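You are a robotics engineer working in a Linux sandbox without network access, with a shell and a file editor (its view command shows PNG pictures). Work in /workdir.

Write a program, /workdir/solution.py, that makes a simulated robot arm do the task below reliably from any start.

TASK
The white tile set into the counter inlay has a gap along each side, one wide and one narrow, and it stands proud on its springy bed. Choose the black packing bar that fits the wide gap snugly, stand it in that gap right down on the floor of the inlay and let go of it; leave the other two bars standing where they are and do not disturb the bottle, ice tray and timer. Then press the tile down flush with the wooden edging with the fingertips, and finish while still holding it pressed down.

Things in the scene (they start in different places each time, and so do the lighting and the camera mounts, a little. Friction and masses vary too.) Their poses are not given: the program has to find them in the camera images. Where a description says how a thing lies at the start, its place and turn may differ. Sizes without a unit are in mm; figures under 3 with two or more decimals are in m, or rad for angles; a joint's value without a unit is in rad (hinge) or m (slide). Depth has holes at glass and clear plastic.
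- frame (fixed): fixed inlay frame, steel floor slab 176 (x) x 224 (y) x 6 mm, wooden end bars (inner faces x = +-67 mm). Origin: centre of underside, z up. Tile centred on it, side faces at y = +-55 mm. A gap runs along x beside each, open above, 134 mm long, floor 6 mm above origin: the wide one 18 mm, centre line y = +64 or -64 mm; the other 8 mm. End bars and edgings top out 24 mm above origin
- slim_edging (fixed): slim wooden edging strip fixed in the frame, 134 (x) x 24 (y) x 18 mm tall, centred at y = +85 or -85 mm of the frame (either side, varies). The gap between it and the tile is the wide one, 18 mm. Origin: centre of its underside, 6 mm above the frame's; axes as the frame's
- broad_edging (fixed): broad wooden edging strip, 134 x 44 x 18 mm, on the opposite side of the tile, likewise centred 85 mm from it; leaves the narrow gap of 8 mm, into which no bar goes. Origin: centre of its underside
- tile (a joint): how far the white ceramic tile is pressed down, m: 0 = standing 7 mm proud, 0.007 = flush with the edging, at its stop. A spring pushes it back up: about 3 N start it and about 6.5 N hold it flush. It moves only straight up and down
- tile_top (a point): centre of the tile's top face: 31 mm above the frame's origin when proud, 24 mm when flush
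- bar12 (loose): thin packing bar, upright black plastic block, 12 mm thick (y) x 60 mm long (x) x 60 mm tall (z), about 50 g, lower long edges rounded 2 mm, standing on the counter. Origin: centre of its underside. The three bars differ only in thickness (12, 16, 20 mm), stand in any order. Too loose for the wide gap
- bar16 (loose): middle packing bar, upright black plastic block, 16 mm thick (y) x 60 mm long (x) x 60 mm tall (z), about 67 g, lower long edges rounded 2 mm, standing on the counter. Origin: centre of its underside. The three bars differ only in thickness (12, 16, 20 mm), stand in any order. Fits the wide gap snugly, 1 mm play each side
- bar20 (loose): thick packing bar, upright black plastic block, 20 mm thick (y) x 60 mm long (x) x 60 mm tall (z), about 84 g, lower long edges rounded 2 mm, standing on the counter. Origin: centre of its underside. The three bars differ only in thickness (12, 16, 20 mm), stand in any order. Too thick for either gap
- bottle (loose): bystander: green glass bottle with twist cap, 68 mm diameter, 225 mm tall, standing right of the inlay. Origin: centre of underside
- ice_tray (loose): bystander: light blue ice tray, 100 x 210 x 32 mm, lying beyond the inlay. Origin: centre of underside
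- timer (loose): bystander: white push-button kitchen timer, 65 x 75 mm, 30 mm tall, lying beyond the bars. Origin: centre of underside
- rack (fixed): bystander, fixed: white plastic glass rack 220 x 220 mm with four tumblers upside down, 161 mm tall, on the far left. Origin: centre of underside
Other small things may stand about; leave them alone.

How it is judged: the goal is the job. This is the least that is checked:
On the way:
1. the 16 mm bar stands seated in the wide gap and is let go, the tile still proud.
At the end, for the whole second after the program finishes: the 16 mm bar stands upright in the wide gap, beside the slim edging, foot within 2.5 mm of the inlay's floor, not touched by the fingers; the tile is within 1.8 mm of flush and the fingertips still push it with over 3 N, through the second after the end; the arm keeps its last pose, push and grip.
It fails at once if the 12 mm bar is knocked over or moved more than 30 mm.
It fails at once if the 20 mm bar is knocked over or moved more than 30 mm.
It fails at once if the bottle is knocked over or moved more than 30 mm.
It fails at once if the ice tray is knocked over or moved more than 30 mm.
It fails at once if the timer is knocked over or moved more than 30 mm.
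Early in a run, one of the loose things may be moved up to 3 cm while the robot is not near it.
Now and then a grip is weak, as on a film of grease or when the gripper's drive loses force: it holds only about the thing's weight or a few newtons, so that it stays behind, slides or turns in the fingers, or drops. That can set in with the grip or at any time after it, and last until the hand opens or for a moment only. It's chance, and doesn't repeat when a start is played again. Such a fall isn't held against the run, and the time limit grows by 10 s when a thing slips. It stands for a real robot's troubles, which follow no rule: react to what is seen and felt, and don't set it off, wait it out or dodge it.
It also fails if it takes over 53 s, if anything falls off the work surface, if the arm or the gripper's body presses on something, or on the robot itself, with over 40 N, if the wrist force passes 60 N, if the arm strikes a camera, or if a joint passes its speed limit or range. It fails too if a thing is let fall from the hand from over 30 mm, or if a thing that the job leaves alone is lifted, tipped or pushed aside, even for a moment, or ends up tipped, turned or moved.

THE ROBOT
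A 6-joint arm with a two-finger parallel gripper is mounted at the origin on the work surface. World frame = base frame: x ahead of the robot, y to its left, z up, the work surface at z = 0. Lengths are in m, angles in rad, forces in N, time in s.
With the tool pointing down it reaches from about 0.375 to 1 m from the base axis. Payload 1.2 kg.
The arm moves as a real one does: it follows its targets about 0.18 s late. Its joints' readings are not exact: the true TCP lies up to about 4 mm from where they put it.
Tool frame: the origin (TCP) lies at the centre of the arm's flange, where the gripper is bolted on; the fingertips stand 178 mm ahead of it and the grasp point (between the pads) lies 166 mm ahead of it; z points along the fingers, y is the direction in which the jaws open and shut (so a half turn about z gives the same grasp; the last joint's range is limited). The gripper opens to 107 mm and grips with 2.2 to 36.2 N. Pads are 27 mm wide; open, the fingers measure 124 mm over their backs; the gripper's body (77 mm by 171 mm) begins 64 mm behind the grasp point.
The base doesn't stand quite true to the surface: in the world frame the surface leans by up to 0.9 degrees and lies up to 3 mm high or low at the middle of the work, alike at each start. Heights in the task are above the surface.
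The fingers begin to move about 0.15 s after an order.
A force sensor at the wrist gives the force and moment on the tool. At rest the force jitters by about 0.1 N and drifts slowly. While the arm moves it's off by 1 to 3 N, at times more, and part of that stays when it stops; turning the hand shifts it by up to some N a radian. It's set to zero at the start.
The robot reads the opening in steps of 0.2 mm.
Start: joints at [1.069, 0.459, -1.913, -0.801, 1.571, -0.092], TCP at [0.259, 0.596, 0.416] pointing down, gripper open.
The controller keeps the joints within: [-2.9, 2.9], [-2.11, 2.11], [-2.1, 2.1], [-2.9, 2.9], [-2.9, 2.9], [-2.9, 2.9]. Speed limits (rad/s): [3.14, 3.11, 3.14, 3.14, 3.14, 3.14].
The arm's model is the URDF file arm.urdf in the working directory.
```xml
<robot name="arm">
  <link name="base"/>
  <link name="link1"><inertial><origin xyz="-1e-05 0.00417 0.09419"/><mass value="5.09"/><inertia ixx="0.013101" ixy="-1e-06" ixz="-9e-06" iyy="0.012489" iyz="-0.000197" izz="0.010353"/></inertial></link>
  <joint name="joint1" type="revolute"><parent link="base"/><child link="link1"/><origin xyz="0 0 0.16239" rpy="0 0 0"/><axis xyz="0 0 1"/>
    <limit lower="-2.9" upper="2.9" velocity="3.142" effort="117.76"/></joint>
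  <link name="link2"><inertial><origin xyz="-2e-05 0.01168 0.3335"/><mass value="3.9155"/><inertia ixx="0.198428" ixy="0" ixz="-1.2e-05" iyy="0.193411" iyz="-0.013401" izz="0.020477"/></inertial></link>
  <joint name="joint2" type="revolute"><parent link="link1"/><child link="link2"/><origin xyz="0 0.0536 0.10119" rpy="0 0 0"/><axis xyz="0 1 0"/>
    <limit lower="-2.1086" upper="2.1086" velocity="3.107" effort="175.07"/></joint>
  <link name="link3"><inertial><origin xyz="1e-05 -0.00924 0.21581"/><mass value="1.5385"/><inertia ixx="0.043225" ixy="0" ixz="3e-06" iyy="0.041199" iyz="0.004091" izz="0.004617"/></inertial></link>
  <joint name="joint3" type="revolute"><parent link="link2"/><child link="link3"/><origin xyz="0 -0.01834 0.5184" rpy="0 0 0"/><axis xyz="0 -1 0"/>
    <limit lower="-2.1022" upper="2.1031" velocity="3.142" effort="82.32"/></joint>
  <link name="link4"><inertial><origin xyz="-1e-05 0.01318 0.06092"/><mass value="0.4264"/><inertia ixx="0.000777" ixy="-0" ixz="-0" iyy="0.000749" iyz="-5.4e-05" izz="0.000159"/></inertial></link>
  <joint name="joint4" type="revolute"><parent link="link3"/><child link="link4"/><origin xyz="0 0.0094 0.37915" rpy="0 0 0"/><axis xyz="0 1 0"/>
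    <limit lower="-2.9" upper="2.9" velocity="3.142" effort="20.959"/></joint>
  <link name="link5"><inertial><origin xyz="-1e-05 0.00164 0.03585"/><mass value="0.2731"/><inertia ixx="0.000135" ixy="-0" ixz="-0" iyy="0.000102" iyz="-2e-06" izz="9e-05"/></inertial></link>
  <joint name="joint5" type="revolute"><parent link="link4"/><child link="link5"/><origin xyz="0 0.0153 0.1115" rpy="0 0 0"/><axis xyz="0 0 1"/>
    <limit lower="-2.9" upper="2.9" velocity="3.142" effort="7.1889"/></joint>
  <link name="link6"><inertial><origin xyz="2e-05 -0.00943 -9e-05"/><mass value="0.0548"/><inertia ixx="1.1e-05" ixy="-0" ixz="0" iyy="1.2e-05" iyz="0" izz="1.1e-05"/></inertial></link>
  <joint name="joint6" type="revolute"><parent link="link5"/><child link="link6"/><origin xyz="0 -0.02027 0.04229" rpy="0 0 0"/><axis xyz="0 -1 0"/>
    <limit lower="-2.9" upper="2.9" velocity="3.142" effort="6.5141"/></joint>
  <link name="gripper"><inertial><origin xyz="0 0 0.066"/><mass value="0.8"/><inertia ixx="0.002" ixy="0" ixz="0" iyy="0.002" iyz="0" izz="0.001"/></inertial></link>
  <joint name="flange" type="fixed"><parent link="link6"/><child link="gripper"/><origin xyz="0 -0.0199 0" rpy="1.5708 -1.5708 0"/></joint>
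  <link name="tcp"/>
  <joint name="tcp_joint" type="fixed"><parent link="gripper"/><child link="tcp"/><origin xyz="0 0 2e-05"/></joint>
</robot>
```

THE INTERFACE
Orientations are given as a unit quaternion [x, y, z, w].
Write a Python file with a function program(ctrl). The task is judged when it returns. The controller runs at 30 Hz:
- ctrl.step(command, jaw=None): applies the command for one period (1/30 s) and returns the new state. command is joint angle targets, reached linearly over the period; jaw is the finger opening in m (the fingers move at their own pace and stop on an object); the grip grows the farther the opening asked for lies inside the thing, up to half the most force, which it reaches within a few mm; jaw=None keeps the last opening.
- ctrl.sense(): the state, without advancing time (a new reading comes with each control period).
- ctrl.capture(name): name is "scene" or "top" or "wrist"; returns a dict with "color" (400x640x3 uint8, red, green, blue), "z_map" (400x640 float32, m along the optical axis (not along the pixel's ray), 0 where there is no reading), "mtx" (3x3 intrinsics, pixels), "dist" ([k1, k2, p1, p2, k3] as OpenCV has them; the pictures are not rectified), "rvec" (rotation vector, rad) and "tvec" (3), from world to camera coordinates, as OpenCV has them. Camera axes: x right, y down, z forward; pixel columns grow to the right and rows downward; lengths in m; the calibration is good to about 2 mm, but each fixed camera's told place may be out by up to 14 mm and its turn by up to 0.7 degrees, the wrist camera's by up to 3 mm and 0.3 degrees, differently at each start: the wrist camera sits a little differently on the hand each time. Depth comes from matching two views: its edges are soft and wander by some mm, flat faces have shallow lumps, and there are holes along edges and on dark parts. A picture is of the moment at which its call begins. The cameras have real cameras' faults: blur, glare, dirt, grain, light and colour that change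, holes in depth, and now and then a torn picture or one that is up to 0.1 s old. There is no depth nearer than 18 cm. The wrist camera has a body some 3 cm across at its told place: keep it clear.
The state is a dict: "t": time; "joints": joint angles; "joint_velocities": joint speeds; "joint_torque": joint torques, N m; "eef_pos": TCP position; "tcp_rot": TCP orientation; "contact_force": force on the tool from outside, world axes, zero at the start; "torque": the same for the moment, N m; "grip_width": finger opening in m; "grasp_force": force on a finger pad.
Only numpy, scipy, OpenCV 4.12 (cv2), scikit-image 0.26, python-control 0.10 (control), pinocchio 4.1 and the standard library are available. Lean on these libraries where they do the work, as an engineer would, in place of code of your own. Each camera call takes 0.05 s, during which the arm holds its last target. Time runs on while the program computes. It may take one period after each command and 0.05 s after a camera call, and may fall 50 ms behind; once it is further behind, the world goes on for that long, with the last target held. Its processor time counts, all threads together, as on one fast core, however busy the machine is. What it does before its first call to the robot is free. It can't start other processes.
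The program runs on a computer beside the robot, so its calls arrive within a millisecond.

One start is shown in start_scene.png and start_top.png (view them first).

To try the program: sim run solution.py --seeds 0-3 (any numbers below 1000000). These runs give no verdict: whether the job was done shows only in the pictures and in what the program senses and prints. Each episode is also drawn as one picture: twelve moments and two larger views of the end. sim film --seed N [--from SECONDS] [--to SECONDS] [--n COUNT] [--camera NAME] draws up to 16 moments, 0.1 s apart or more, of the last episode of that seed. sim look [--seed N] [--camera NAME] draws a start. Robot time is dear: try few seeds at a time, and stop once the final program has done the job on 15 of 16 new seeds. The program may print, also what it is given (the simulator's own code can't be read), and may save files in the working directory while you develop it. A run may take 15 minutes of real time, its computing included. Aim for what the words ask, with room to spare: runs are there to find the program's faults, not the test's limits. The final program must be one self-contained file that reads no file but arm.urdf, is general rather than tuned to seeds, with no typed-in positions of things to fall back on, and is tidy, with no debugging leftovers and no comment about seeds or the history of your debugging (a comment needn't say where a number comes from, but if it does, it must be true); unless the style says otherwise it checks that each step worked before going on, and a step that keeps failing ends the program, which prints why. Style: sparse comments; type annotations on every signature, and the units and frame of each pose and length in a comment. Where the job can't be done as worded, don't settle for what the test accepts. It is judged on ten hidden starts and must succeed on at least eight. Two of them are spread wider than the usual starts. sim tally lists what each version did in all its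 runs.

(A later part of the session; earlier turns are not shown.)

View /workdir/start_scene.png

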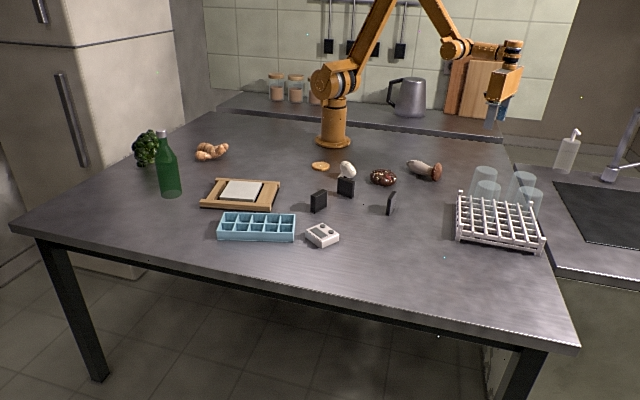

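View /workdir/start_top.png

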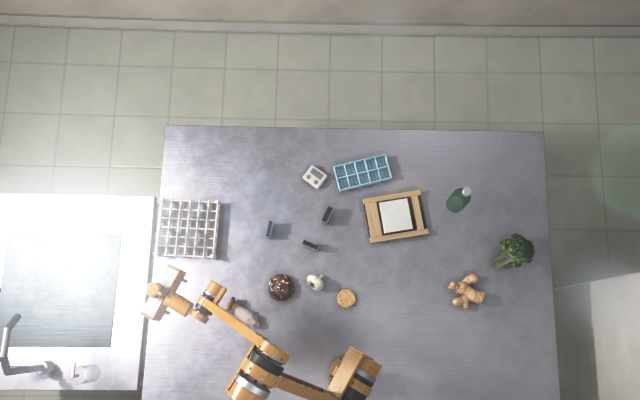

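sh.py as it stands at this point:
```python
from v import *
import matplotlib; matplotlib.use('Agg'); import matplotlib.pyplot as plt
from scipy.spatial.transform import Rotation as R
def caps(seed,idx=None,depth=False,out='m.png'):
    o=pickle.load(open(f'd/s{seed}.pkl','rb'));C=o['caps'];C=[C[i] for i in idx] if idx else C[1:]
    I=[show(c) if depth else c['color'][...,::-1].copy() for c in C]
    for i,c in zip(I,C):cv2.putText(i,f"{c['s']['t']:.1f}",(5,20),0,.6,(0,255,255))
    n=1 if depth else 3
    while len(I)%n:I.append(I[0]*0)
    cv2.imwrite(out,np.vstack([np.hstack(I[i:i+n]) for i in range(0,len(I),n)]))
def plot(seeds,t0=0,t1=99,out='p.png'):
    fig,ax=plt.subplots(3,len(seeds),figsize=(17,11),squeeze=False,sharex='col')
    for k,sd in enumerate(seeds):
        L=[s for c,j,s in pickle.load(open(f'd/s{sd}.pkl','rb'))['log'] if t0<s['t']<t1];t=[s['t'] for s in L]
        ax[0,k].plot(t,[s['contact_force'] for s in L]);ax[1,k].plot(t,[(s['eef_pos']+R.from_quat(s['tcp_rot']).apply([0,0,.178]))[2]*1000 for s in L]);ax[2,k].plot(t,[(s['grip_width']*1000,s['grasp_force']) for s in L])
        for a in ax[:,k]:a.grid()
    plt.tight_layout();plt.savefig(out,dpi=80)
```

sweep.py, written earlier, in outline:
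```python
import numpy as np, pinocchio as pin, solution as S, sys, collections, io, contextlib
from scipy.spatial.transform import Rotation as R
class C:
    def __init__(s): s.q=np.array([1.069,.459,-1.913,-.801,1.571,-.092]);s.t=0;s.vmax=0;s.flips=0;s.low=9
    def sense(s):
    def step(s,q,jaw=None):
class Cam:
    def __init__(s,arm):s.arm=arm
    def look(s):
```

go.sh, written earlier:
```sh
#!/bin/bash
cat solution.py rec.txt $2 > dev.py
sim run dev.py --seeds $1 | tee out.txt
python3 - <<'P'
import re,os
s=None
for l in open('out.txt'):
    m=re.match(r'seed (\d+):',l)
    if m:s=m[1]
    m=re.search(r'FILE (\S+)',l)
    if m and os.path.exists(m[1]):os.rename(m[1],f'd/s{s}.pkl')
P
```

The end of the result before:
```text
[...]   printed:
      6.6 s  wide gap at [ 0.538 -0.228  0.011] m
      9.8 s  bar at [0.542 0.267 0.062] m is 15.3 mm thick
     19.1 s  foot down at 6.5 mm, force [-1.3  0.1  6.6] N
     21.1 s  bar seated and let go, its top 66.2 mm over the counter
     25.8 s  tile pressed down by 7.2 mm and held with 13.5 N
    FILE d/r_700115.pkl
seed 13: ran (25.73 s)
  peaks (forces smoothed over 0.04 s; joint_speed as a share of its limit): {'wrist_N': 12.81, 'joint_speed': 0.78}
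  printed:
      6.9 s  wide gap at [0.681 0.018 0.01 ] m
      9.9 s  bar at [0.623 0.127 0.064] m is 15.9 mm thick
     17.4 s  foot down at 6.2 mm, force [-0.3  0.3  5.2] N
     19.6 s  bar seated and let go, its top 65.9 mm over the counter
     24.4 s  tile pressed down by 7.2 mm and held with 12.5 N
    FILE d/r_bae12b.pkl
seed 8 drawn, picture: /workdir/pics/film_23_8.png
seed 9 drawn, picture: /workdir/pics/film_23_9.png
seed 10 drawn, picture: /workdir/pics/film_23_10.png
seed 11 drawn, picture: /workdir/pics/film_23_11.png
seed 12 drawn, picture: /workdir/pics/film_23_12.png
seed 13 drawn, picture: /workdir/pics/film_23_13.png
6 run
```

```bash
cd /workdir; cat > chk.py <<'E'
import pickle,sys,numpy as np
from scipy.spatial.transform import Rotation as R
for sd in map(int,sys.argv[1:]):
    L=[s for c,j,s in pickle.load(open(f'd/s{sd}.pkl','rb'))['log']]
    t=np.array([s['t'] for s in L]);F=np.array([s['contact_force'] for s in L]);g=np.array([s['grasp_force'] for s in L]);w=np.array([s['grip_width'] for s in L]);q=np.array([s['joints'] for s in L])
    held=(abs(w-.016)<.0005)&(g>0);i=np.where(held)[0];e=i[-1]
    y=R.from_quat(L[e]['tcp_rot']).as_matrix()[:,1];f=F[e-75:e-8]@y
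    print(sd,'held %.1f-%.1f'%(t[i[0]],t[e]),'min grip %.1f'%g[i[5]:e-2].min(),'side F %.1f'%np.ptp(f),'maxF before grip %.1f'%np.linalg.norm(F[:i[0]],axis=1).max(),'flips',(q[1:,4]*q[:-1,4]<0).sum(),'qmax',abs(q).max(0).round(2),'maxdt %.2f'%np.diff(t).max(), 'gaps while held',np.sort(np.diff(t[i[0]:e]))[-2:].round(2))
E
python3 chk.py 8 9 10 11 12 13
```

View /workdir/pics/film_23_10.png

```text
8 held 12.3-19.2 min grip 18.1 side F 1.0 maxF before grip 3.5 flips 1 qmax [1.07 0.98 1.91 2.61 1.84 0.72] maxdt 0.08 gaps while held [0.03 0.03]
9 held 12.4-18.9 min grip 18.0 side F 1.2 maxF before grip 3.3 flips 1 qmax [1.07 1.03 1.91 2.6  1.81 0.62] maxdt 0.08 gaps while held [0.03 0.03]
10 held 15.3-23.1 min grip 18.0 side F 0.8 maxF before grip 3.7 flips 1 qmax [1.07 1.26 1.91 2.8  1.98 1.9 ] maxdt 0.08 gaps while held [0.03 0.03]
11 held 12.2-18.6 min grip 18.1 side F 1.2 maxF before grip 4.0 flips 1 qmax [1.07 0.95 1.91 2.64 1.64 0.2 ] maxdt 0.08 gaps while held [0.03 0.03]
12 held 12.2-19.2 min grip 18.0 side F 0.9 maxF before grip 4.2 flips 1 qmax [1.07 0.91 1.91 2.61 1.72 0.36] maxdt 0.08 gaps while held [0.03 0.03]
13 held 12.3-17.6 min grip 18.1 side F 0.7 maxF before grip 4.0 flips 1 qmax [1.07 1.04 1.91 2.7  1.79 0.56] maxdt 0.08 gaps while held [0.03 0.03]
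```

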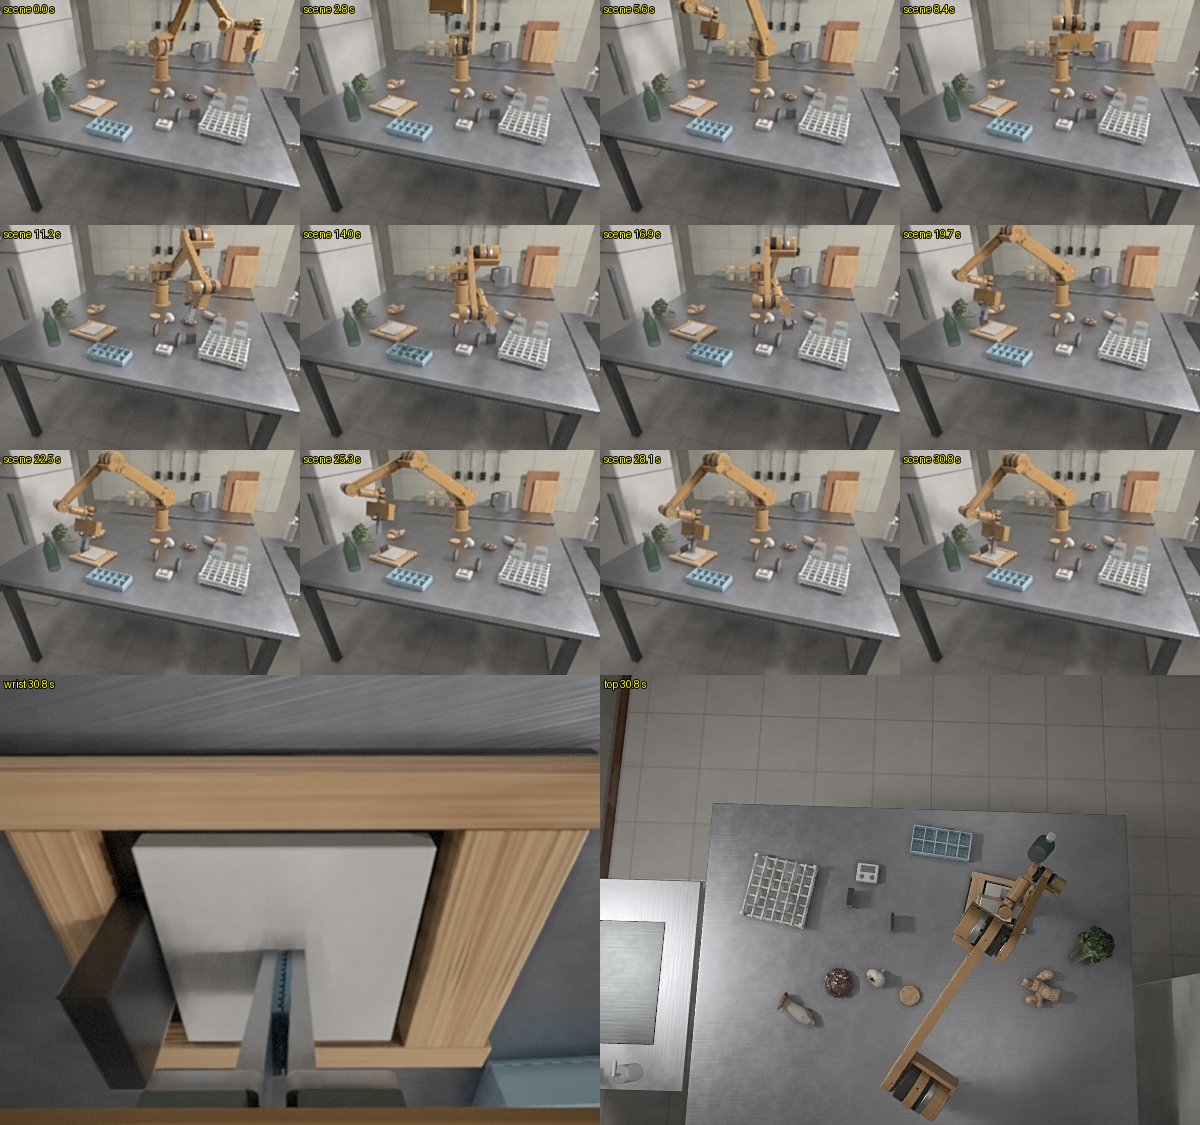

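```bash
cd /workdir; mk(){ cat > $1 <<E
_h={}
def HOOK(out,c,jaw):
    if not out['log']: return jaw
    st=out['log'][-1][2]
    if 't' not in _h and st['grasp_force']>10:
        _h['t']=st['t']+$2; print('DROP AT',_h['t'])
    if 't' in _h and _h['t']<st['t']<_h['t']+$3: return .019
    if 't' in _h and _h['t']+$3<=st['t']<_h['t']+$3+.05: return 0.
    return jaw
E
}
mk h1.txt 1.55 .2; mk h2.txt 0.35 .15
cat > h3.txt <<'E'
_r=refine_inlay
def refine_inlay(v,i):
    i=_r(v,i);e=.0035*(1 if i.tile[1]<-.14 else -1);print('ERR',e);return replace(i,tile=i.point(0,e,TILE_HEIGHT))
E
cat > h4.txt <<'E'
_hd=Job.headings
Job.headings=lambda s,b:sorted(_hd(s,b),key=lambda h:h[2])
E
./go.sh 8,10,12 h1.txt || ./go.sh 8-10 h1.txt; ./go.sh 11 h2.txt; ./go.sh 12-13 h3.txt; ./go.sh 4 h4.txt
```

```text
seed 8: ran (17.7 s)
  peaks (forces smoothed over 0.04 s; joint_speed as a share of its limit): {'wrist_N': 1.9, 'joint_speed': 0.77}
  printed:
      6.7 s  wide gap at [ 0.568 -0.22   0.011] m
      9.9 s  bar at [0.555 0.27  0.062] m is 15.9 mm thick
    DROP AT 13.833300000000001
     14.3 s  the bar slipped out
     16.4 s  the bar has fallen over; standing it up
    Stopped: the fallen bar lies where it cannot be stood up.
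    FILE d/r_e8f722.pkl
seed 10: ran (51.58 s)
  peaks (forces smoothed over 0.04 s; joint_speed as a share of its limit): {'wrist_N': 12.59, 'joint_speed': 0.78}
  printed:
      6.9 s  wide gap at [ 0.602 -0.343  0.01 ] m
     10.7 s  bar at [0.57  0.307 0.06 ] m is 16.0 mm thick
    DROP AT 16.8333
     17.3 s  the bar slipped out
     19.7 s  the bar has fallen over; standing it up
     33.9 s  bar at [0.52  0.28  0.061] m is 15.9 mm thick
     43.7 s  foot down at 6.5 mm, force [-0.8  0.   5.8] N
     45.8 s  bar seated and let go, its top 66.1 mm over the counter
     50.3 s  tile pressed down by 7.3 mm and held with 12.4 N
    FILE d/r_36ab84.pkl
seed 12: ran (48.1 s)
  peaks (forces smoothed over 0.04 s; joint_speed as a share of its limit): {'wrist_N': 13.39, 'joint_speed': 0.78}
  printed:
      6.6 s  wide gap at [ 0.538 -0.228  0.011] m
      9.8 s  bar at [0.542 0.267 0.062] m is 15.3 mm thick
    DROP AT 13.8
     14.2 s  the bar slipped out
     17.5 s  the bar has fallen over; standing it up
     30.7 s  bar at [0.457 0.136 0.063] m is 15.9 mm thick
     40.1 s  foot down at 3.4 mm, force [-0.7  0.1  2.7] N
     42.1 s  bar seated and let go, its top 66.1 mm over the counter
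     46.8 s  tile pressed down by 7.2 mm and held with 13.2 N
    FILE d/r_6dc273.pkl
seed 8 drawn, picture: /workdir/pics/film_26_8.png
seed 10 drawn, picture: /workdir/pics/film_26_10.png
seed 12 drawn, picture: /workdir/pics/film_26_12.png
3 run
seed 11: ran (33.2 s)
  peaks (forces smoothed over 0.04 s; joint_speed as a share of its limit): {'wrist_N': 13.0, 'joint_speed': 0.77}
  printed:
      6.7 s  wide gap at [ 0.582 -0.213  0.01 ] m
      9.8 s  bar at [0.608 0.199 0.062] m is 15.7 mm thick
    DROP AT 12.6
     13.0 s  the bar slipped out
     16.1 s  bar at [0.6   0.197 0.062] m is 15.6 mm thick
     25.1 s  foot down at 6.2 mm, force [ 0.5 -0.3  5.1] N
     27.2 s  bar seated and let go, its top 65.8 mm over the counter
     31.9 s  tile pressed down by 7.2 mm and held with 12.8 N
    FILE d/r_1abce1.pkl
seed 11 drawn, picture: /workdir/pics/film_27_11.png
1 run
seed 12: ran (30.67 s)
  peaks (forces smoothed over 0.04 s; joint_speed as a share of its limit): {'wrist_N': 13.33, 'joint_speed': 0.78}
  printed:
    ERR 0.0035
      6.6 s  wide gap at [ 0.538 -0.231  0.011] m
      9.8 s  bar at [0.542 0.267 0.062] m is 15.3 mm thick
     17.6 s  foot down at 24.4 mm, force [-1.   0.7  8.7] N
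     19.4 s  foot down at 24.4 mm, force [-1.1  0.5 11.8] N
     22.6 s  foot down at 6.4 mm, force [-0.2  1.2  6.8] N
     24.7 s  bar seated and let go, its top 66.2 mm over the counter
     29.4 s  tile pressed down by 7.2 mm and held with 13.2 N
    FILE d/r_d164ed.pkl
seed 13: ran (27.33 s)
  peaks (forces smoothed over 0.04 s; joint_speed as a share of its limit): {'wrist_N': 11.87, 'joint_speed': 0.78}
  printed:
    ERR -0.0035
      6.9 s  wide gap at [0.68  0.014 0.01 ] m
      9.9 s  bar at [0.623 0.127 0.064] m is 15.9 mm thick
     15.7 s  foot down at 28.2 mm, force [-0.7  0.3  5. ] N
     19.1 s  foot down at 6.2 mm, force [0.3 1.1 5.1] N
     21.2 s  bar seated and let go, its top 65.9 mm over the counter
     26.0 s  tile pressed down by 7.2 mm and held with 12.0 N
    FILE d/r_c29e68.pkl
seed 12 drawn, picture: /workdir/pics/film_29_12.png
seed 13 drawn, picture: /workdir/pics/film_29_13.png
2 run
seed 4: ran (36.1 s)
  peaks (forces smoothed over 0.04 s; joint_speed as a share of its limit): {'wrist_N': 14.21, 'joint_speed': 0.78}
  printed:
      6.7 s  wide gap at [ 0.547 -0.235  0.008] m
     13.8 s  bar at [0.624 0.197 0.06 ] m is 16.1 mm thick
     28.3 s  foot down at 3.4 mm, force [-0.3 -0.   3. ] N
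     30.4 s  bar seated and let go, its top 66.0 mm over the counter
     34.8 s  tile pressed down by 7.3 mm and held with 14.0 N
    FILE d/r_91f300.pkl
seed 4 drawn, picture: /workdir/pics/film_30_4.png
1 run
```

```bash
cd /workdir; python3 -c "
from sh import *
caps(8,[-1],True)"
cat > rp.py <<'E'
import pickle,sys,numpy as np,solution as S,time
from sweep import C
import importlib;importlib.reload(S)
np.set_printoptions(precision=3,suppress=True,linewidth=200)
o=pickle.load(open(f'd/s{sys.argv[1]}.pkl','rb'));c=C();c.capture=lambda n:o['caps'][0];j=S.Job(c)
for k,p in enumerate(o['caps'][1:int(sys.argv[2])]):
    v=S.View(p,j.camera.rays,np.zeros(3));j.terrain.update(v)
    if k==0:j.terrain.add_glass(v)
st=[s for _,_,s in o['log'] if s['t']<float(sys.argv[3])][-1];j.arm.state=st
last=S.Whereabouts(j.arm.tip(),S.azimuth(j.arm.tool_axes()[:,1])+np.pi/2);print(last)
b=S.find_fallen_bar(v,last);print(b);cz=float(v.counter_z(b.centre));j.terrain.erase(b.footprint(),cz)
for g in j.planner.fallen_grips(b):print(round(g.twist(),2),round(g.tilt,2),j.planner.headroom(g,S.OPEN_ALONG,.005),j.arm.solve(g))
print(np.array(j.planner.free_spots(np.r_[b.centre[:2],cz])))
t=time.time();print(j.planner.erection(b,cz),time.time()-t)
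E
python3 rp.py 8 99 14.3
```

View /workdir/m.png

```text
Whereabouts(point=array([0.564, 0.11 , 0.124]), yaw=3.013414080749599)
FallenBar(centre=array([0.591, 0.138, 0.011]), axes=array([[-0.923,  0.003,  0.386],
       [ 0.386, -0.003,  0.923],
       [ 0.004,  1.   ,  0.002]]))
0.94 -0.75 -inf None
-2.2 0.75 -inf None
0.94 -0.6 -inf None
-2.2 0.6 -inf None
0.94 -0.9 -inf None
-2.21 0.9 -inf None
0.94 -0.45 -0.04005122421633995 [ 0.257  1.34  -0.846  2.814 -1.222 -0.867]
-2.2 0.45 -0.040051224216339956 [ 0.257  1.34  -0.846  2.814 -1.222  2.275]
0.94 -0.3 -0.03269213314392847 [ 0.219  1.268 -0.949  2.674 -1.331 -0.934]
-2.2 0.3 -0.03269213314392847 [ 0.219  1.268 -0.949  2.674 -1.331  2.207]
0.94 -0.15 -0.018337777553498368 [ 0.177  1.206 -1.046  2.544 -1.448 -0.993]
-2.2 0.15 -0.018337777553498375 [ 0.177  1.206 -1.046  2.544 -1.448  2.149]
[[0.631 0.138 0.005]
 [0.631 0.098 0.003]
 [0.631 0.058 0.003]
 [0.671 0.098 0.003]
 [0.671 0.058 0.003]
 [0.671 0.018 0.003]
 [0.431 0.138 0.003]
 [0.591 0.298 0.003]
 [0.431 0.098 0.003]
 [0.631 0.298 0.003]
 [0.551 0.298 0.003]
 [0.431 0.178 0.003]
 [0.471 0.258 0.003]
 [0.431 0.058 0.002]
 [0.431 0.218 0.004]
 [0.511 0.298 0.004]
 [0.471 0.298 0.003]
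 [0.591 0.338 0.003]
 [0.431 0.258 0.004]
 [0.431 0.018 0.004]
 [0.391 0.178 0.003]
 [0.551 0.338 0.004]
 [0.511 0.338 0.004]
 [0.431 0.298 0.004]
 [0.471 0.338 0.004]
 [0.551 0.378 0.003]
 [0.511 0.378 0.003]
 [0.431 0.338 0.004]
 [0.471 0.378 0.004]
 [0.391 0.338 0.004]
 [0.431 0.378 0.003]
 [0.391 0.378 0.004]
 [0.351 0.378 0.004]]
Traceback (most recent call last):
  File "/workdir/rp.py", line 14, in <module>
    t=time.time();print(j.planner.erection(b,cz),time.time()-t)
                        ~~~~~~~~~~~~~~~~~~^^^^^^
  File "/workdir/solution.py", line 735, in erection
    raise Failure("the fallen bar lies where it cannot be stood up")
solution.Failure: the fallen bar lies where it cannot be stood up
```

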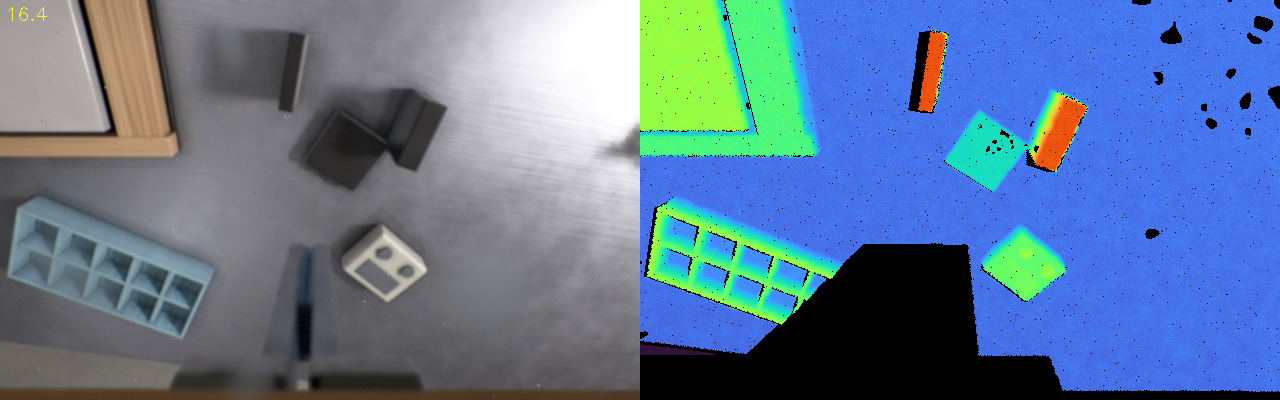

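```bash
cd /workdir; python3 -c "
from sh import *
plot([4],25.5,29.5)"; wc -l solution.py; python3 - <<'E'
import pickle,numpy as np
L=[s for c,j,s in pickle.load(open('/workdir/d/s4.pkl','rb'))['log']]
print([(round(s['t'],1),round(s['grasp_force'],1)) for s in L if 15<s['t']<29][::12])
E
```

View /workdir/p.png

```bash
cd /workdir; sed -n 1,470p solution.py
```

```text
995 solution.py
[(15.0, 0.0), (15.4, 0.0), (15.8, 0.0), (16.2, 0.0), (16.6, 0.0), (17.0, 0.0), (17.4, 0.0), (17.8, 0.0), (18.2, 0.0), (18.6, 18.0), (19.0, 18.0), (19.4, 18.1), (19.8, 18.1), (20.2, 18.1), (20.6, 18.1), (21.0, 18.1), (21.4, 18.1), (21.8, 18.1), (22.2, 18.1), (22.6, 18.1), (23.0, 18.1), (23.4, 18.1), (23.8, 18.1), (24.2, 18.1), (24.6, 18.1), (25.0, 18.1), (25.4, 18.1), (25.8, 18.1), (26.2, 18.1), (26.6, 18.1), (27.0, 18.1), (27.4, 18.1), (27.8, 18.1), (28.2, 18.1), (28.6, 0.0)]
```

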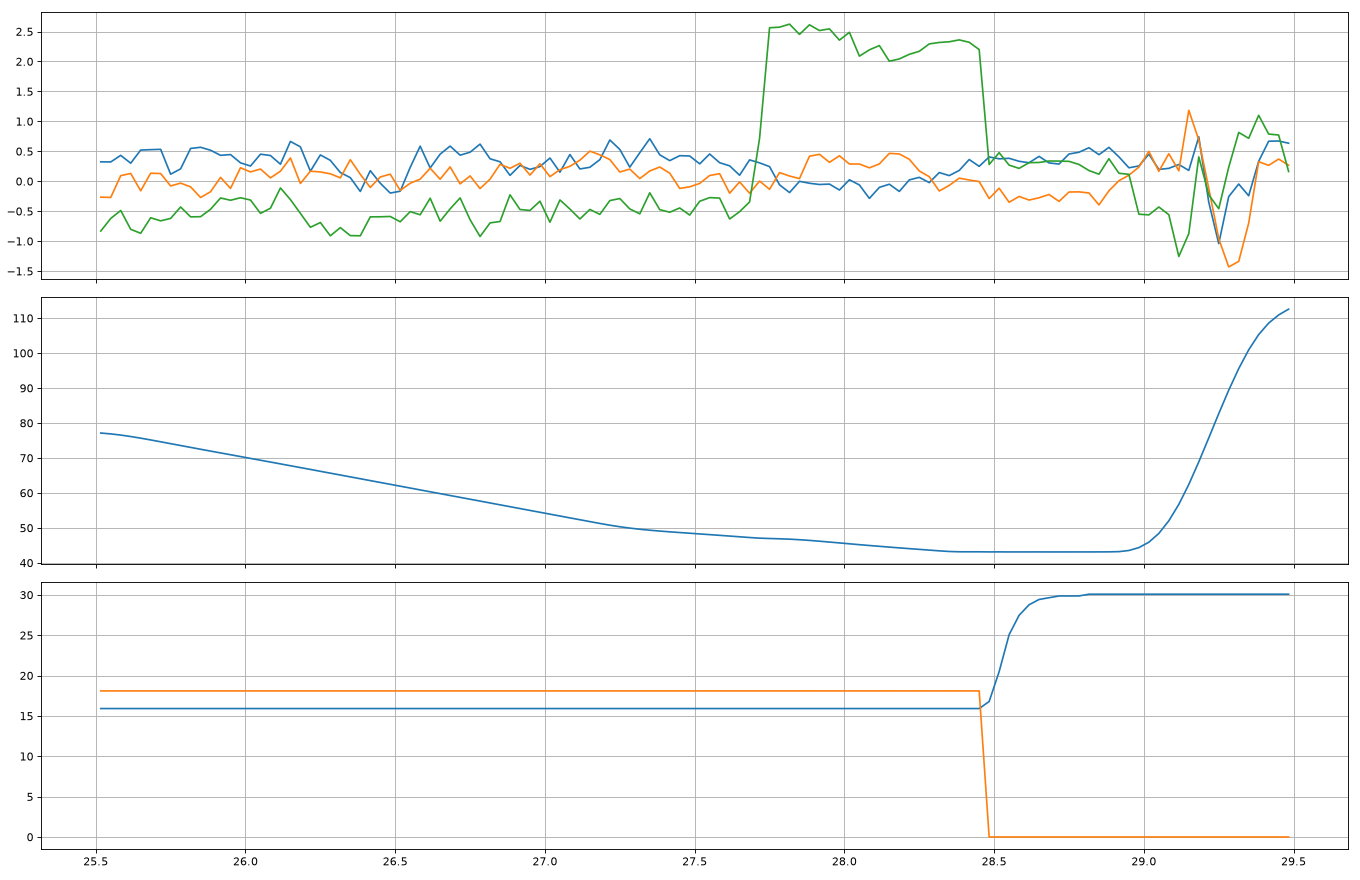

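```text
"""Stand the 16 mm packing bar in the inlay's wide gap, then hold the tile pressed flush.

Lengths are in m, angles in rad, forces in N. Positions are in the world frame unless a
comment names another; a "height" is measured from the counter.
"""
from __future__ import annotations

from collections.abc import Callable, Iterable, Iterator
from dataclasses import dataclass, replace
from itertools import product
from typing import Any

import cv2
import numpy as np
import pinocchio as pin
from scipy import ndimage
from scipy.spatial.transform import Rotation

Array = np.ndarray

PERIOD = 1 / 30  # s
JOINT_SPEED = 2.5  # rad/s
LIMIT_MARGIN = 0.015  # rad kept from the joint limits

# Hand, m, tool frame.
TIP_Z = 0.178
PAD_HALF_WIDTH = 0.0135
FINGER_THICKNESS = 0.012
BODY_HALF_SIZE = (0.0385, 0.0855)
BODY_BEHIND_TIP = 0.076
CAMERA_FROM_TIP = np.array([0.083, 0.005, -0.157])
FIRM_GRIP = 8.0  # N on a pad

# Inlay, m, in its own frame with +y towards the wide gap.
TILE_HALF_SIZE = (0.060, 0.055)
FRAME_HALF_SIZE = (0.088, 0.112)
GAP_Y = 0.064
FLOOR_HEIGHT = 0.006
EDGING_HEIGHT = 0.024
TILE_HEIGHT = 0.031

# Bars, m.
BAR_SIZE = 0.060
BAR_THICKNESS = 0.016
THICKNESS_TOLERANCE = 0.0019
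EDGE_LOSS = 0.0007  # by which a bar's top face measures too thin in the depth picture
GRIP_DEPTH = 0.022  # fingertips below the bar's top
HANG = BAR_SIZE - GRIP_DEPTH  # the held bar's foot below the fingertips
OPEN_ACROSS = 0.030  # jaw opening around a bar's thickness
OPEN_ALONG = 0.076  # jaw opening around its length
TILTS = (0.42, 0.25, 0.1)  # rad; a tilted hand keeps the folded wrist over the bottle
CLEAR_Z = 0.115  # world z at which the fingertips are over any standing bar
ATTEMPTS = 4

# Fingertip positions (m, world) from which the wrist camera sweeps the arm's working area.
SURVEY_POINTS = ((0.55, 0.05, 0.44), (0.46, 0.05, 0.46), (0.70, 0.05, 0.42),
                 (0.58, -0.15, 0.44), (0.58, 0.30, 0.44))


class Failure(Exception):
    """A step did not work."""


def along(yaw: float) -> Array:
    """Horizontal unit vector at a world heading."""
    return np.array([np.cos(yaw), np.sin(yaw), 0.0])


def across(yaw: float) -> Array:
    return along(yaw + np.pi / 2)


def up(length: float) -> Array:
    return np.array([0.0, 0.0, length])


def azimuth(point: Array) -> float:
    return float(np.arctan2(point[1], point[0]))


def wrap(angle: float) -> float:
    return float((angle + np.pi) % (2 * np.pi) - np.pi)


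def nearest_half_turn(yaw: float, reference: float) -> float:
    return reference + wrap(2 * (yaw - reference)) / 2


def box_points(*spans: tuple[float, float], pitch: float) -> Array:
    axes = [np.linspace(low, high, int(np.ceil((high - low) / pitch)) + 1) for low, high in spans]
    return np.stack(np.meshgrid(*axes), axis=-1).reshape(-1, 3)


@dataclass(frozen=True)
class Pose:
    """A hand pose. Folded, the wrist link points back at the base, as it must to work near it."""

    tip: Array  # m, world: the point between the fingertips
    yaw: float  # rad, world heading of the tool's x axis (the camera's side)
    tilt: float = 0.0  # rad about the tool's y axis; positive lowers the camera's side
    roll: float = 0.0  # rad about the heading
    folded: bool = True

    @staticmethod
    def from_axes(tip: Array, axes: Array) -> Pose:
        yaw, roll, tilt = Rotation.from_matrix(axes * [1, -1, -1]).as_euler("ZXY")
        return Pose(tip, yaw, tilt, roll)

    def raised_to(self, z: float) -> Pose:
        return self.shifted(up(max(0.0, z - self.tip[2])))

    def shifted(self, offset: Array) -> Pose:
        return replace(self, tip=self.tip + offset)

    def twist(self) -> float:
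        """Yaw counted from the middle of the last joint's range."""
        return wrap(self.yaw - azimuth(self.tip) - np.pi * self.folded)

    def turn_to(self, other: Pose) -> Array:
        """Change of yaw, tilt and roll that stays inside the last joint's range."""
        yaw = other.twist() - self.twist() + azimuth(other.tip) - azimuth(self.tip)
        return np.array([yaw, other.tilt - self.tilt, other.roll - self.roll])

    def towards(self, other: Pose, share: float) -> Pose:
        angles = np.array([self.yaw, self.tilt, self.roll]) + share * self.turn_to(other)
        return Pose(self.tip + share * (other.tip - self.tip), *angles, self.folded)

    def rotation(self) -> Array:
        """Tool axes over a level counter."""
        return Rotation.from_euler("ZXY", [self.yaw, np.pi + self.roll, -self.tilt]).as_matrix()


def viewpoint(target: Array, distance: float, yaw: float, tilt: float, folded: bool = True) -> Pose:
    """The pose that shows a world point in the part of the wrist picture above the fingers."""
    pose = Pose(target, yaw, tilt, folded=folded)
    sight = np.array([-np.sin(0.12), 0.0, np.cos(0.12)])
    return pose.shifted(-pose.rotation() @ (CAMERA_FROM_TIP + distance * sight))


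def ease(count: int) -> Array:
    u = np.arange(1, count + 1) / count
    return u ** 3 * (10 - 15 * u + 6 * u * u)


class Arm:
    """Cartesian motion and force sensing on top of the joint controller."""

    def __init__(self, ctrl: Any) -> None:
        self.model = pin.buildModelFromUrdf("arm.urdf")
        self.data = self.model.createData()
        self.tcp = self.model.getFrameId("tcp")
        self.ctrl = ctrl
        self.state = ctrl.sense()
        self.joints = np.array(self.state["joints"], float)
        self.lean = np.eye(3)  # turns world z onto the counter's normal
        self.force_zero = np.zeros(3)
        self.target = Pose(self.tip(), azimuth(self.tool_axes()[:, 0]), folded=self.joints[4] < 0)

    def tool_axes(self) -> Array:
        return Rotation.from_quat(self.state["tcp_rot"]).as_matrix()

    def tip(self) -> Array:
        return np.asarray(self.state["eef_pos"]) + TIP_Z * self.tool_axes()[:, 2]

    def force(self) -> Array:
        return np.asarray(self.state["contact_force"]) - self.force_zero

    def opening(self) -> float:
        return float(self.state["grip_width"])

    def holds(self, width: float, tolerance: float) -> bool:
        return abs(self.opening() - width) < tolerance

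    def grips_firmly(self) -> bool:
        return bool(self.state["grasp_force"] > FIRM_GRIP)

    def align_with(self, normal: Array) -> None:
        self.lean = Rotation.from_rotvec(np.cross(up(1.0), normal)).as_matrix()

    def solve(self, pose: Pose, joints: Array | None = None, margin: float = 0.06) -> Array | None:
        """Joint angles for a pose, None if there are none a margin (rad) inside the limits."""
        if joints is None:
            middle = (0.7, -1.5, 2.1, -1.57) if pose.folded else (0.6, -1.9, -1.1, 1.57)
            joints = np.array([azimuth(pose.tip), *middle, -pose.twist()])
        axes = self.lean @ pose.rotation()
        goal = pin.SE3(axes, pose.tip - TIP_Z * axes[:, 2])
        for _ in range(25):
            pin.framesForwardKinematics(self.model, self.data, joints)
            error = pin.log6(self.data.oMf[self.tcp].actInv(goal)).vector
            if np.linalg.norm(error) < 1e-5:
                inside = np.all(np.abs(joints) < self.model.upperPositionLimit - margin)
                regular = joints[2] < -0.3 and joints[4] * (-1 if pose.folded else 1) > 0.3
                return joints if inside and regular else None
            jacobian = pin.computeFrameJacobian(self.model, self.data, joints, self.tcp)
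            change = np.linalg.solve(jacobian.T @ jacobian + 1e-6 * np.eye(6), jacobian.T @ error)
            joints = joints + change * min(1.0, 0.5 / np.abs(change).max())
        return None

    def wrist_spheres(self, joints: Array) -> Array:
        """Centres (m, world) and radii of spheres that cover the wrist links and, last, the camera."""
        pin.framesForwardKinematics(self.model, self.data, joints)
        link, tool = self.data.oMi[4], self.data.oMf[self.tcp]
        housing = [link.act(np.array([0.0, y, 0.0])) for y in (-0.075, -0.045, -0.015, 0.015)]
        shaft = [link.act(np.array([0.0, 0.015, z])) for z in (0.04, 0.08, 0.12, 0.155)]
        centres = [*housing, *shaft, tool.act(up(-0.05)), tool.act(CAMERA_FROM_TIP + up(TIP_Z))]
        return np.c_[centres, [0.035] * 9 + [0.022]]

    def forearm_distance(self, joints: Array, points: Array) -> float:
        """Least distance (m) of world points from the forearm's centre line."""
        pin.forwardKinematics(self.model, self.data, joints)
        link = self.data.oMi[3]
        local = (points - link.translation) @ link.rotation
        nearest = np.clip(local, [0.0, -0.015, 0.0], [0.0, -0.015, 0.38])
        return float(np.linalg.norm(local - nearest, axis=1).min())

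    def step(self, pose: Pose | None = None, jaw: float | None = None) -> None:
        if pose is not None:
            joints = self.solve(pose, self.joints, margin=LIMIT_MARGIN)
            if joints is None:
                raise Failure(f"the point {np.round(pose.tip, 3)} is out of reach")
            limit = JOINT_SPEED * PERIOD
            self.joints = self.joints + np.clip(joints - self.joints, -limit, limit)
            self.target = pose
        self.state = self.ctrl.step(self.joints, jaw)

    def wait(self, seconds: float) -> None:
        for _ in range(round(seconds / PERIOD)):
            self.step()

    def settle(self, tolerance: float = 0.002) -> None:
        for _ in range(40):
            self.step(self.target)
            if (np.linalg.norm(self.tip() - self.target.tip) < tolerance
                    and np.abs(self.state["joint_velocities"]).max() < 0.012):
                return

    def zero_force(self) -> None:
        readings = []
        for _ in range(4):
            self.step()
            readings.append(self.state["contact_force"])
        self.force_zero = np.mean(readings, axis=0)

    def halt(self) -> None:
        """Drop the lead that the target has on the arm."""
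        self.step(replace(self.target, tip=self.tip()))

    def move(self, goal: Pose, speed: float = 0.35, jaw: float | None = None,
             stop: Callable[[], bool] | None = None) -> bool:
        """Minimum-jerk move, straight where the joints allow, at a mean speed in m/s; False if stopped."""
        if goal.folded != self.target.folded:
            self.flip_wrist(azimuth(goal.tip))
        start = self.target
        distance = float(np.linalg.norm(goal.tip - start.tip))
        turn = float(np.linalg.norm(start.turn_to(goal)))
        seconds = max(distance / speed, 2.0 * np.sqrt(distance), turn / 1.1, 0.2)
        if any(self.solve(start.towards(goal, share), margin=2 * LIMIT_MARGIN) is None
               for share in np.linspace(0.0, 1.0, int(distance / 0.03 + turn / 0.2) + 2)[1:-1]):
            self.swing(goal, seconds, jaw)
            return stop is None or not stop()
        for share in ease(int(seconds / PERIOD) + 1):
            self.step(start.towards(goal, share), jaw)
            if stop is not None and stop():
                return False
        return True

    def feel_down(self, distance: float, speed: float, limit: float, give: Array | None = None,
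                  stop: Callable[[], bool] | None = None) -> bool:
        """Creep down (m, m/s), yielding along a world axis; True once it is pushed back or stopped."""
        for _ in range(round(distance / speed / PERIOD)):
            if self.force()[2] > limit or (stop is not None and stop()):
                return True
            velocity = -speed * self.lean[:, 2]
            if give is not None:
                push = self.force() @ give
                velocity = velocity + 0.001 * (push - np.clip(push, -1.0, 1.0)) * give
            self.step(self.target.shifted(velocity * PERIOD))
        return bool(self.force()[2] > limit)

    def flip_wrist(self, heading: float) -> None:
        """Fold or unfold the wrist, high over the counter, ending at a world heading."""
        def parked(direction: float, folded: bool) -> Pose:
            if folded:
                return Pose(0.50 * along(direction) + up(0.30), direction + np.pi, 0.3)
            return Pose(0.60 * along(direction) + up(0.40), direction, folded=False)

        if self.target.folded or self.target.tip[2] < 0.39:
            self.move(parked(azimuth(self.target.tip), self.target.folded))
        self.swing(parked(heading, not self.target.folded), 0.0)

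    def swing(self, goal: Pose, seconds: float, jaw: float | None = None) -> None:
        """Move in joint space, taking at least the given time."""
        joints = self.solve(goal, margin=LIMIT_MARGIN)
        if joints is None:
            raise Failure(f"the point {np.round(goal.tip, 3)} is out of reach")
        start, change = self.joints, joints - self.joints
        for share in ease(int(max(seconds, 1.875 * np.abs(change).max() / JOINT_SPEED) / PERIOD) + 1):
            self.joints = start + share * change
            self.step(jaw=jaw)
        self.target = goal

    def set_jaw(self, opening: float) -> None:
        """Order an opening and wait until the fingers stand still."""
        widths = []
        for _ in range(45):
            self.step(jaw=opening)
            widths.append(self.opening())
            if len(widths) >= 10 and np.ptp(widths[-4:]) < 0.0003:
                return


def sample(picture: dict[str, Any], image: Array, points: Array) -> Array:
    """Values of an image at a 2-D grid of world points, by the picture's told calibration."""
    calibration = (np.asarray(picture[key], float) for key in ("rvec", "tvec", "mtx", "dist"))
    pixels = cv2.projectPoints(points.reshape(-1, 3), *calibration)[0]
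    pixels = pixels.reshape(*points.shape[:2], 2).astype(np.float32)
    return cv2.remap(image, pixels, None, cv2.INTER_LINEAR, borderMode=cv2.BORDER_REPLICATE).astype(float)


class View:
    """One wrist picture with its points in the world and their heights over the counter."""

    def __init__(self, picture: dict[str, Any], rays: Array, shift: Array) -> None:
        """shift (m, world) corrects the camera's told place."""
        self.picture = picture
        self.shift = shift
        self.focal_length = float(picture["mtx"][0][0])  # pixels
        axes = cv2.Rodrigues(np.asarray(picture["rvec"], float))[0].T
        self.origin = shift - axes @ np.ravel(picture["tvec"])
        self.rays = rays @ axes.T.astype(np.float32)
        depth = np.where(picture["z_map"] > 0, picture["z_map"], np.nan)
        self.points = self.rays * depth[..., None] + self.origin.astype(np.float32)
        self.plane = self.fit_counter()  # z = a x + b y + c
        self.normal = np.array([-self.plane[0], -self.plane[1], 1.0])
        self.normal /= np.linalg.norm(self.normal)
        self.height = self.points[..., 2] - self.counter_z(self.points)

    def fit_counter(self) -> Array:
        points = self.points[::5, ::5].reshape(-1, 3).astype(float)
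        points = points[np.abs(points[:, 2]) < 0.018]
        if len(points) < 200:
            raise Failure("the wrist camera does not see the counter")
        design = np.c_[points[:, :2], np.ones(len(points))]
        plane = np.array([0.0, 0.0, np.median(points[:, 2])])
        for band in (0.006, 0.004, 0.002, 0.002):
            near = np.abs(design @ plane - points[:, 2]) < band
            plane = np.linalg.lstsq(design[near], points[near, 2], rcond=None)[0]
        return plane

    def counter_z(self, points: Array) -> Array:
        return points[..., 0] * self.plane[0] + points[..., 1] * self.plane[1] + self.plane[2]

    def lifted(self, points: Array, height: float) -> Array:
        """The points moved vertically to a height over the counter."""
        return np.concatenate([points[..., :2], self.counter_z(points)[..., None] + height], axis=-1)

    def cast(self, mask: Array, height: float) -> Array:
        """Where the masked pixels' rays meet a height over the counter."""
        rays = self.rays[mask].astype(float)
        reach = (self.lifted(self.origin, height) - self.origin) @ self.normal / (rays @ self.normal)
        return self.origin + rays * reach[:, None]

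    def grey_at(self, points: Array) -> Array:
        return sample(self.picture, self.picture["color"].astype(np.float32).mean(axis=2), points - self.shift)

    def patches(self, low: float, high: float, least_pixels: int) -> list[Array]:
        """Masks of the connected regions between two heights, small holes filled."""
        mask = ((self.height > low) & (self.height < high)).astype(np.uint8)
        filled = cv2.morphologyEx(mask, cv2.MORPH_CLOSE, np.ones((5, 5), np.uint8))
        mask = np.where(np.isnan(self.height), filled, mask)
        mask = cv2.morphologyEx(cv2.medianBlur(mask, 3), cv2.MORPH_OPEN, np.ones((3, 3), np.uint8))
        count, labels, stats, _ = cv2.connectedComponentsWithStats(mask)
        return [labels == i for i in range(1, count) if stats[i, cv2.CC_STAT_AREA] >= least_pixels]


class WristCamera:
    def __init__(self, arm: Arm) -> None:
        self.arm = arm
        picture = arm.ctrl.capture("wrist")
        rows, columns = picture["z_map"].shape
        pixels = np.dstack(np.meshgrid(np.arange(columns), np.arange(rows))).astype(np.float32)
        flat = cv2.undistortPoints(pixels.reshape(-1, 1, 2), np.asarray(picture["mtx"], float),
                                   np.asarray(picture["dist"], float))
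        self.rays = np.dstack([flat.reshape(rows, columns, 2), np.ones((rows, columns), np.float32)])
        self.offsets = np.arange(-0.009, 0.009, 0.0002)  # m along the tool's y axis
        self.blueness = np.zeros_like(self.offsets)

    def look(self) -> View:
        self.arm.settle()
        self.arm.wait(0.1)
        picture = self.arm.ctrl.capture("wrist")
        if self.arm.opening() < 0.002:
            self.note_pads(picture)
        return View(picture, self.rays, -self.side_error() * self.arm.tool_axes()[:, 1])

    def note_pads(self, picture: dict[str, Any]) -> None:
        """The shut blue pads mark the tool's plane y = 0; add up where they appear."""
        y, z = np.meshgrid(self.offsets, TIP_Z - np.arange(0.010, 0.022, 0.001))
        grid = np.dstack([np.full_like(y, PAD_HALF_WIDTH), y, z])
        points = grid @ self.arm.tool_axes().T + self.arm.state["eef_pos"]
        strip = np.median(sample(picture, picture["color"], points), axis=0)
        self.blueness += ndimage.gaussian_filter1d((strip[:, 2] - strip[:, 0]) / (strip.sum(axis=1) + 30), 2)

    def side_error(self) -> float:
        """How far (m) along the tool's y axis the told camera is from the true one."""
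        blue = self.blueness - np.percentile(self.blueness, 35)
        if blue.max() < 0.015:
            return 0.0
        return float(np.average(self.offsets, weights=np.clip(blue / blue.max() - 0.25, 0.0, 0.25)))


@dataclass(frozen=True)
class Bar:
    top: Array  # m, world: centre of the top face
    yaw: float  # rad, world heading of its length
    thickness: float  # m
    height: float  # m, of the top face over the counter

    def misfit(self) -> float:
        return abs(self.thickness - BAR_THICKNESS)

    def distance(self, point: Array) -> float:
        """Horizontal distance (m) from a world point."""
        return float(np.linalg.norm((self.top - point)[:2]))

    def footprint(self) -> Array:
        """World points that cover the top face and a rim around it."""
        x, y = BAR_SIZE / 2 + 0.008, self.thickness / 2 + 0.008
        grid = box_points((-x, x), (-y, y), (0.0, 0.0), pitch=0.002)
        return self.top + grid @ [along(self.yaw), across(self.yaw), up(1.0)]


@dataclass(frozen=True)
class FallenBar:
    centre: Array  # m, world: centre of the block
    axes: Array  # world; columns: its length, its upturned face's normal, foot to top

    def footprint(self) -> Array:
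        half = BAR_SIZE / 2 + 0.005
        grid = box_points((-half, half), (0.0, 0.0), (-half, half), pitch=0.002)
        return self.centre + grid @ self.axes.T


@dataclass(frozen=True)
class Whereabouts:
    """Where the bar was last in the hand."""

    point: Array  # m, world
    yaw: float  # rad, world heading of its length


@dataclass(frozen=True)
class Inlay:
    tile: Array  # m, world: centre of the proud tile's top
    yaw: float  # rad, world heading of the inlay's x axis, with +y towards the wide gap
    normal: Array  # of the counter, world

    def axes(self) -> Array:
        x = np.cross(across(self.yaw), self.normal)
        x /= np.linalg.norm(x)
        return np.c_[x, np.cross(self.normal, x), self.normal]

    def point(self, x: float, y: float, height: float) -> Array:
        """World position of a point given in the inlay's frame."""
        return self.tile + self.axes() @ [x, y, height - TILE_HEIGHT]

    def local(self, points: Array) -> Array:
        return (points - self.tile) @ self.axes() + up(TILE_HEIGHT)

    def hand(self, x: float, y: float, height: float, stance: Pose, tilt: float) -> Pose:
```

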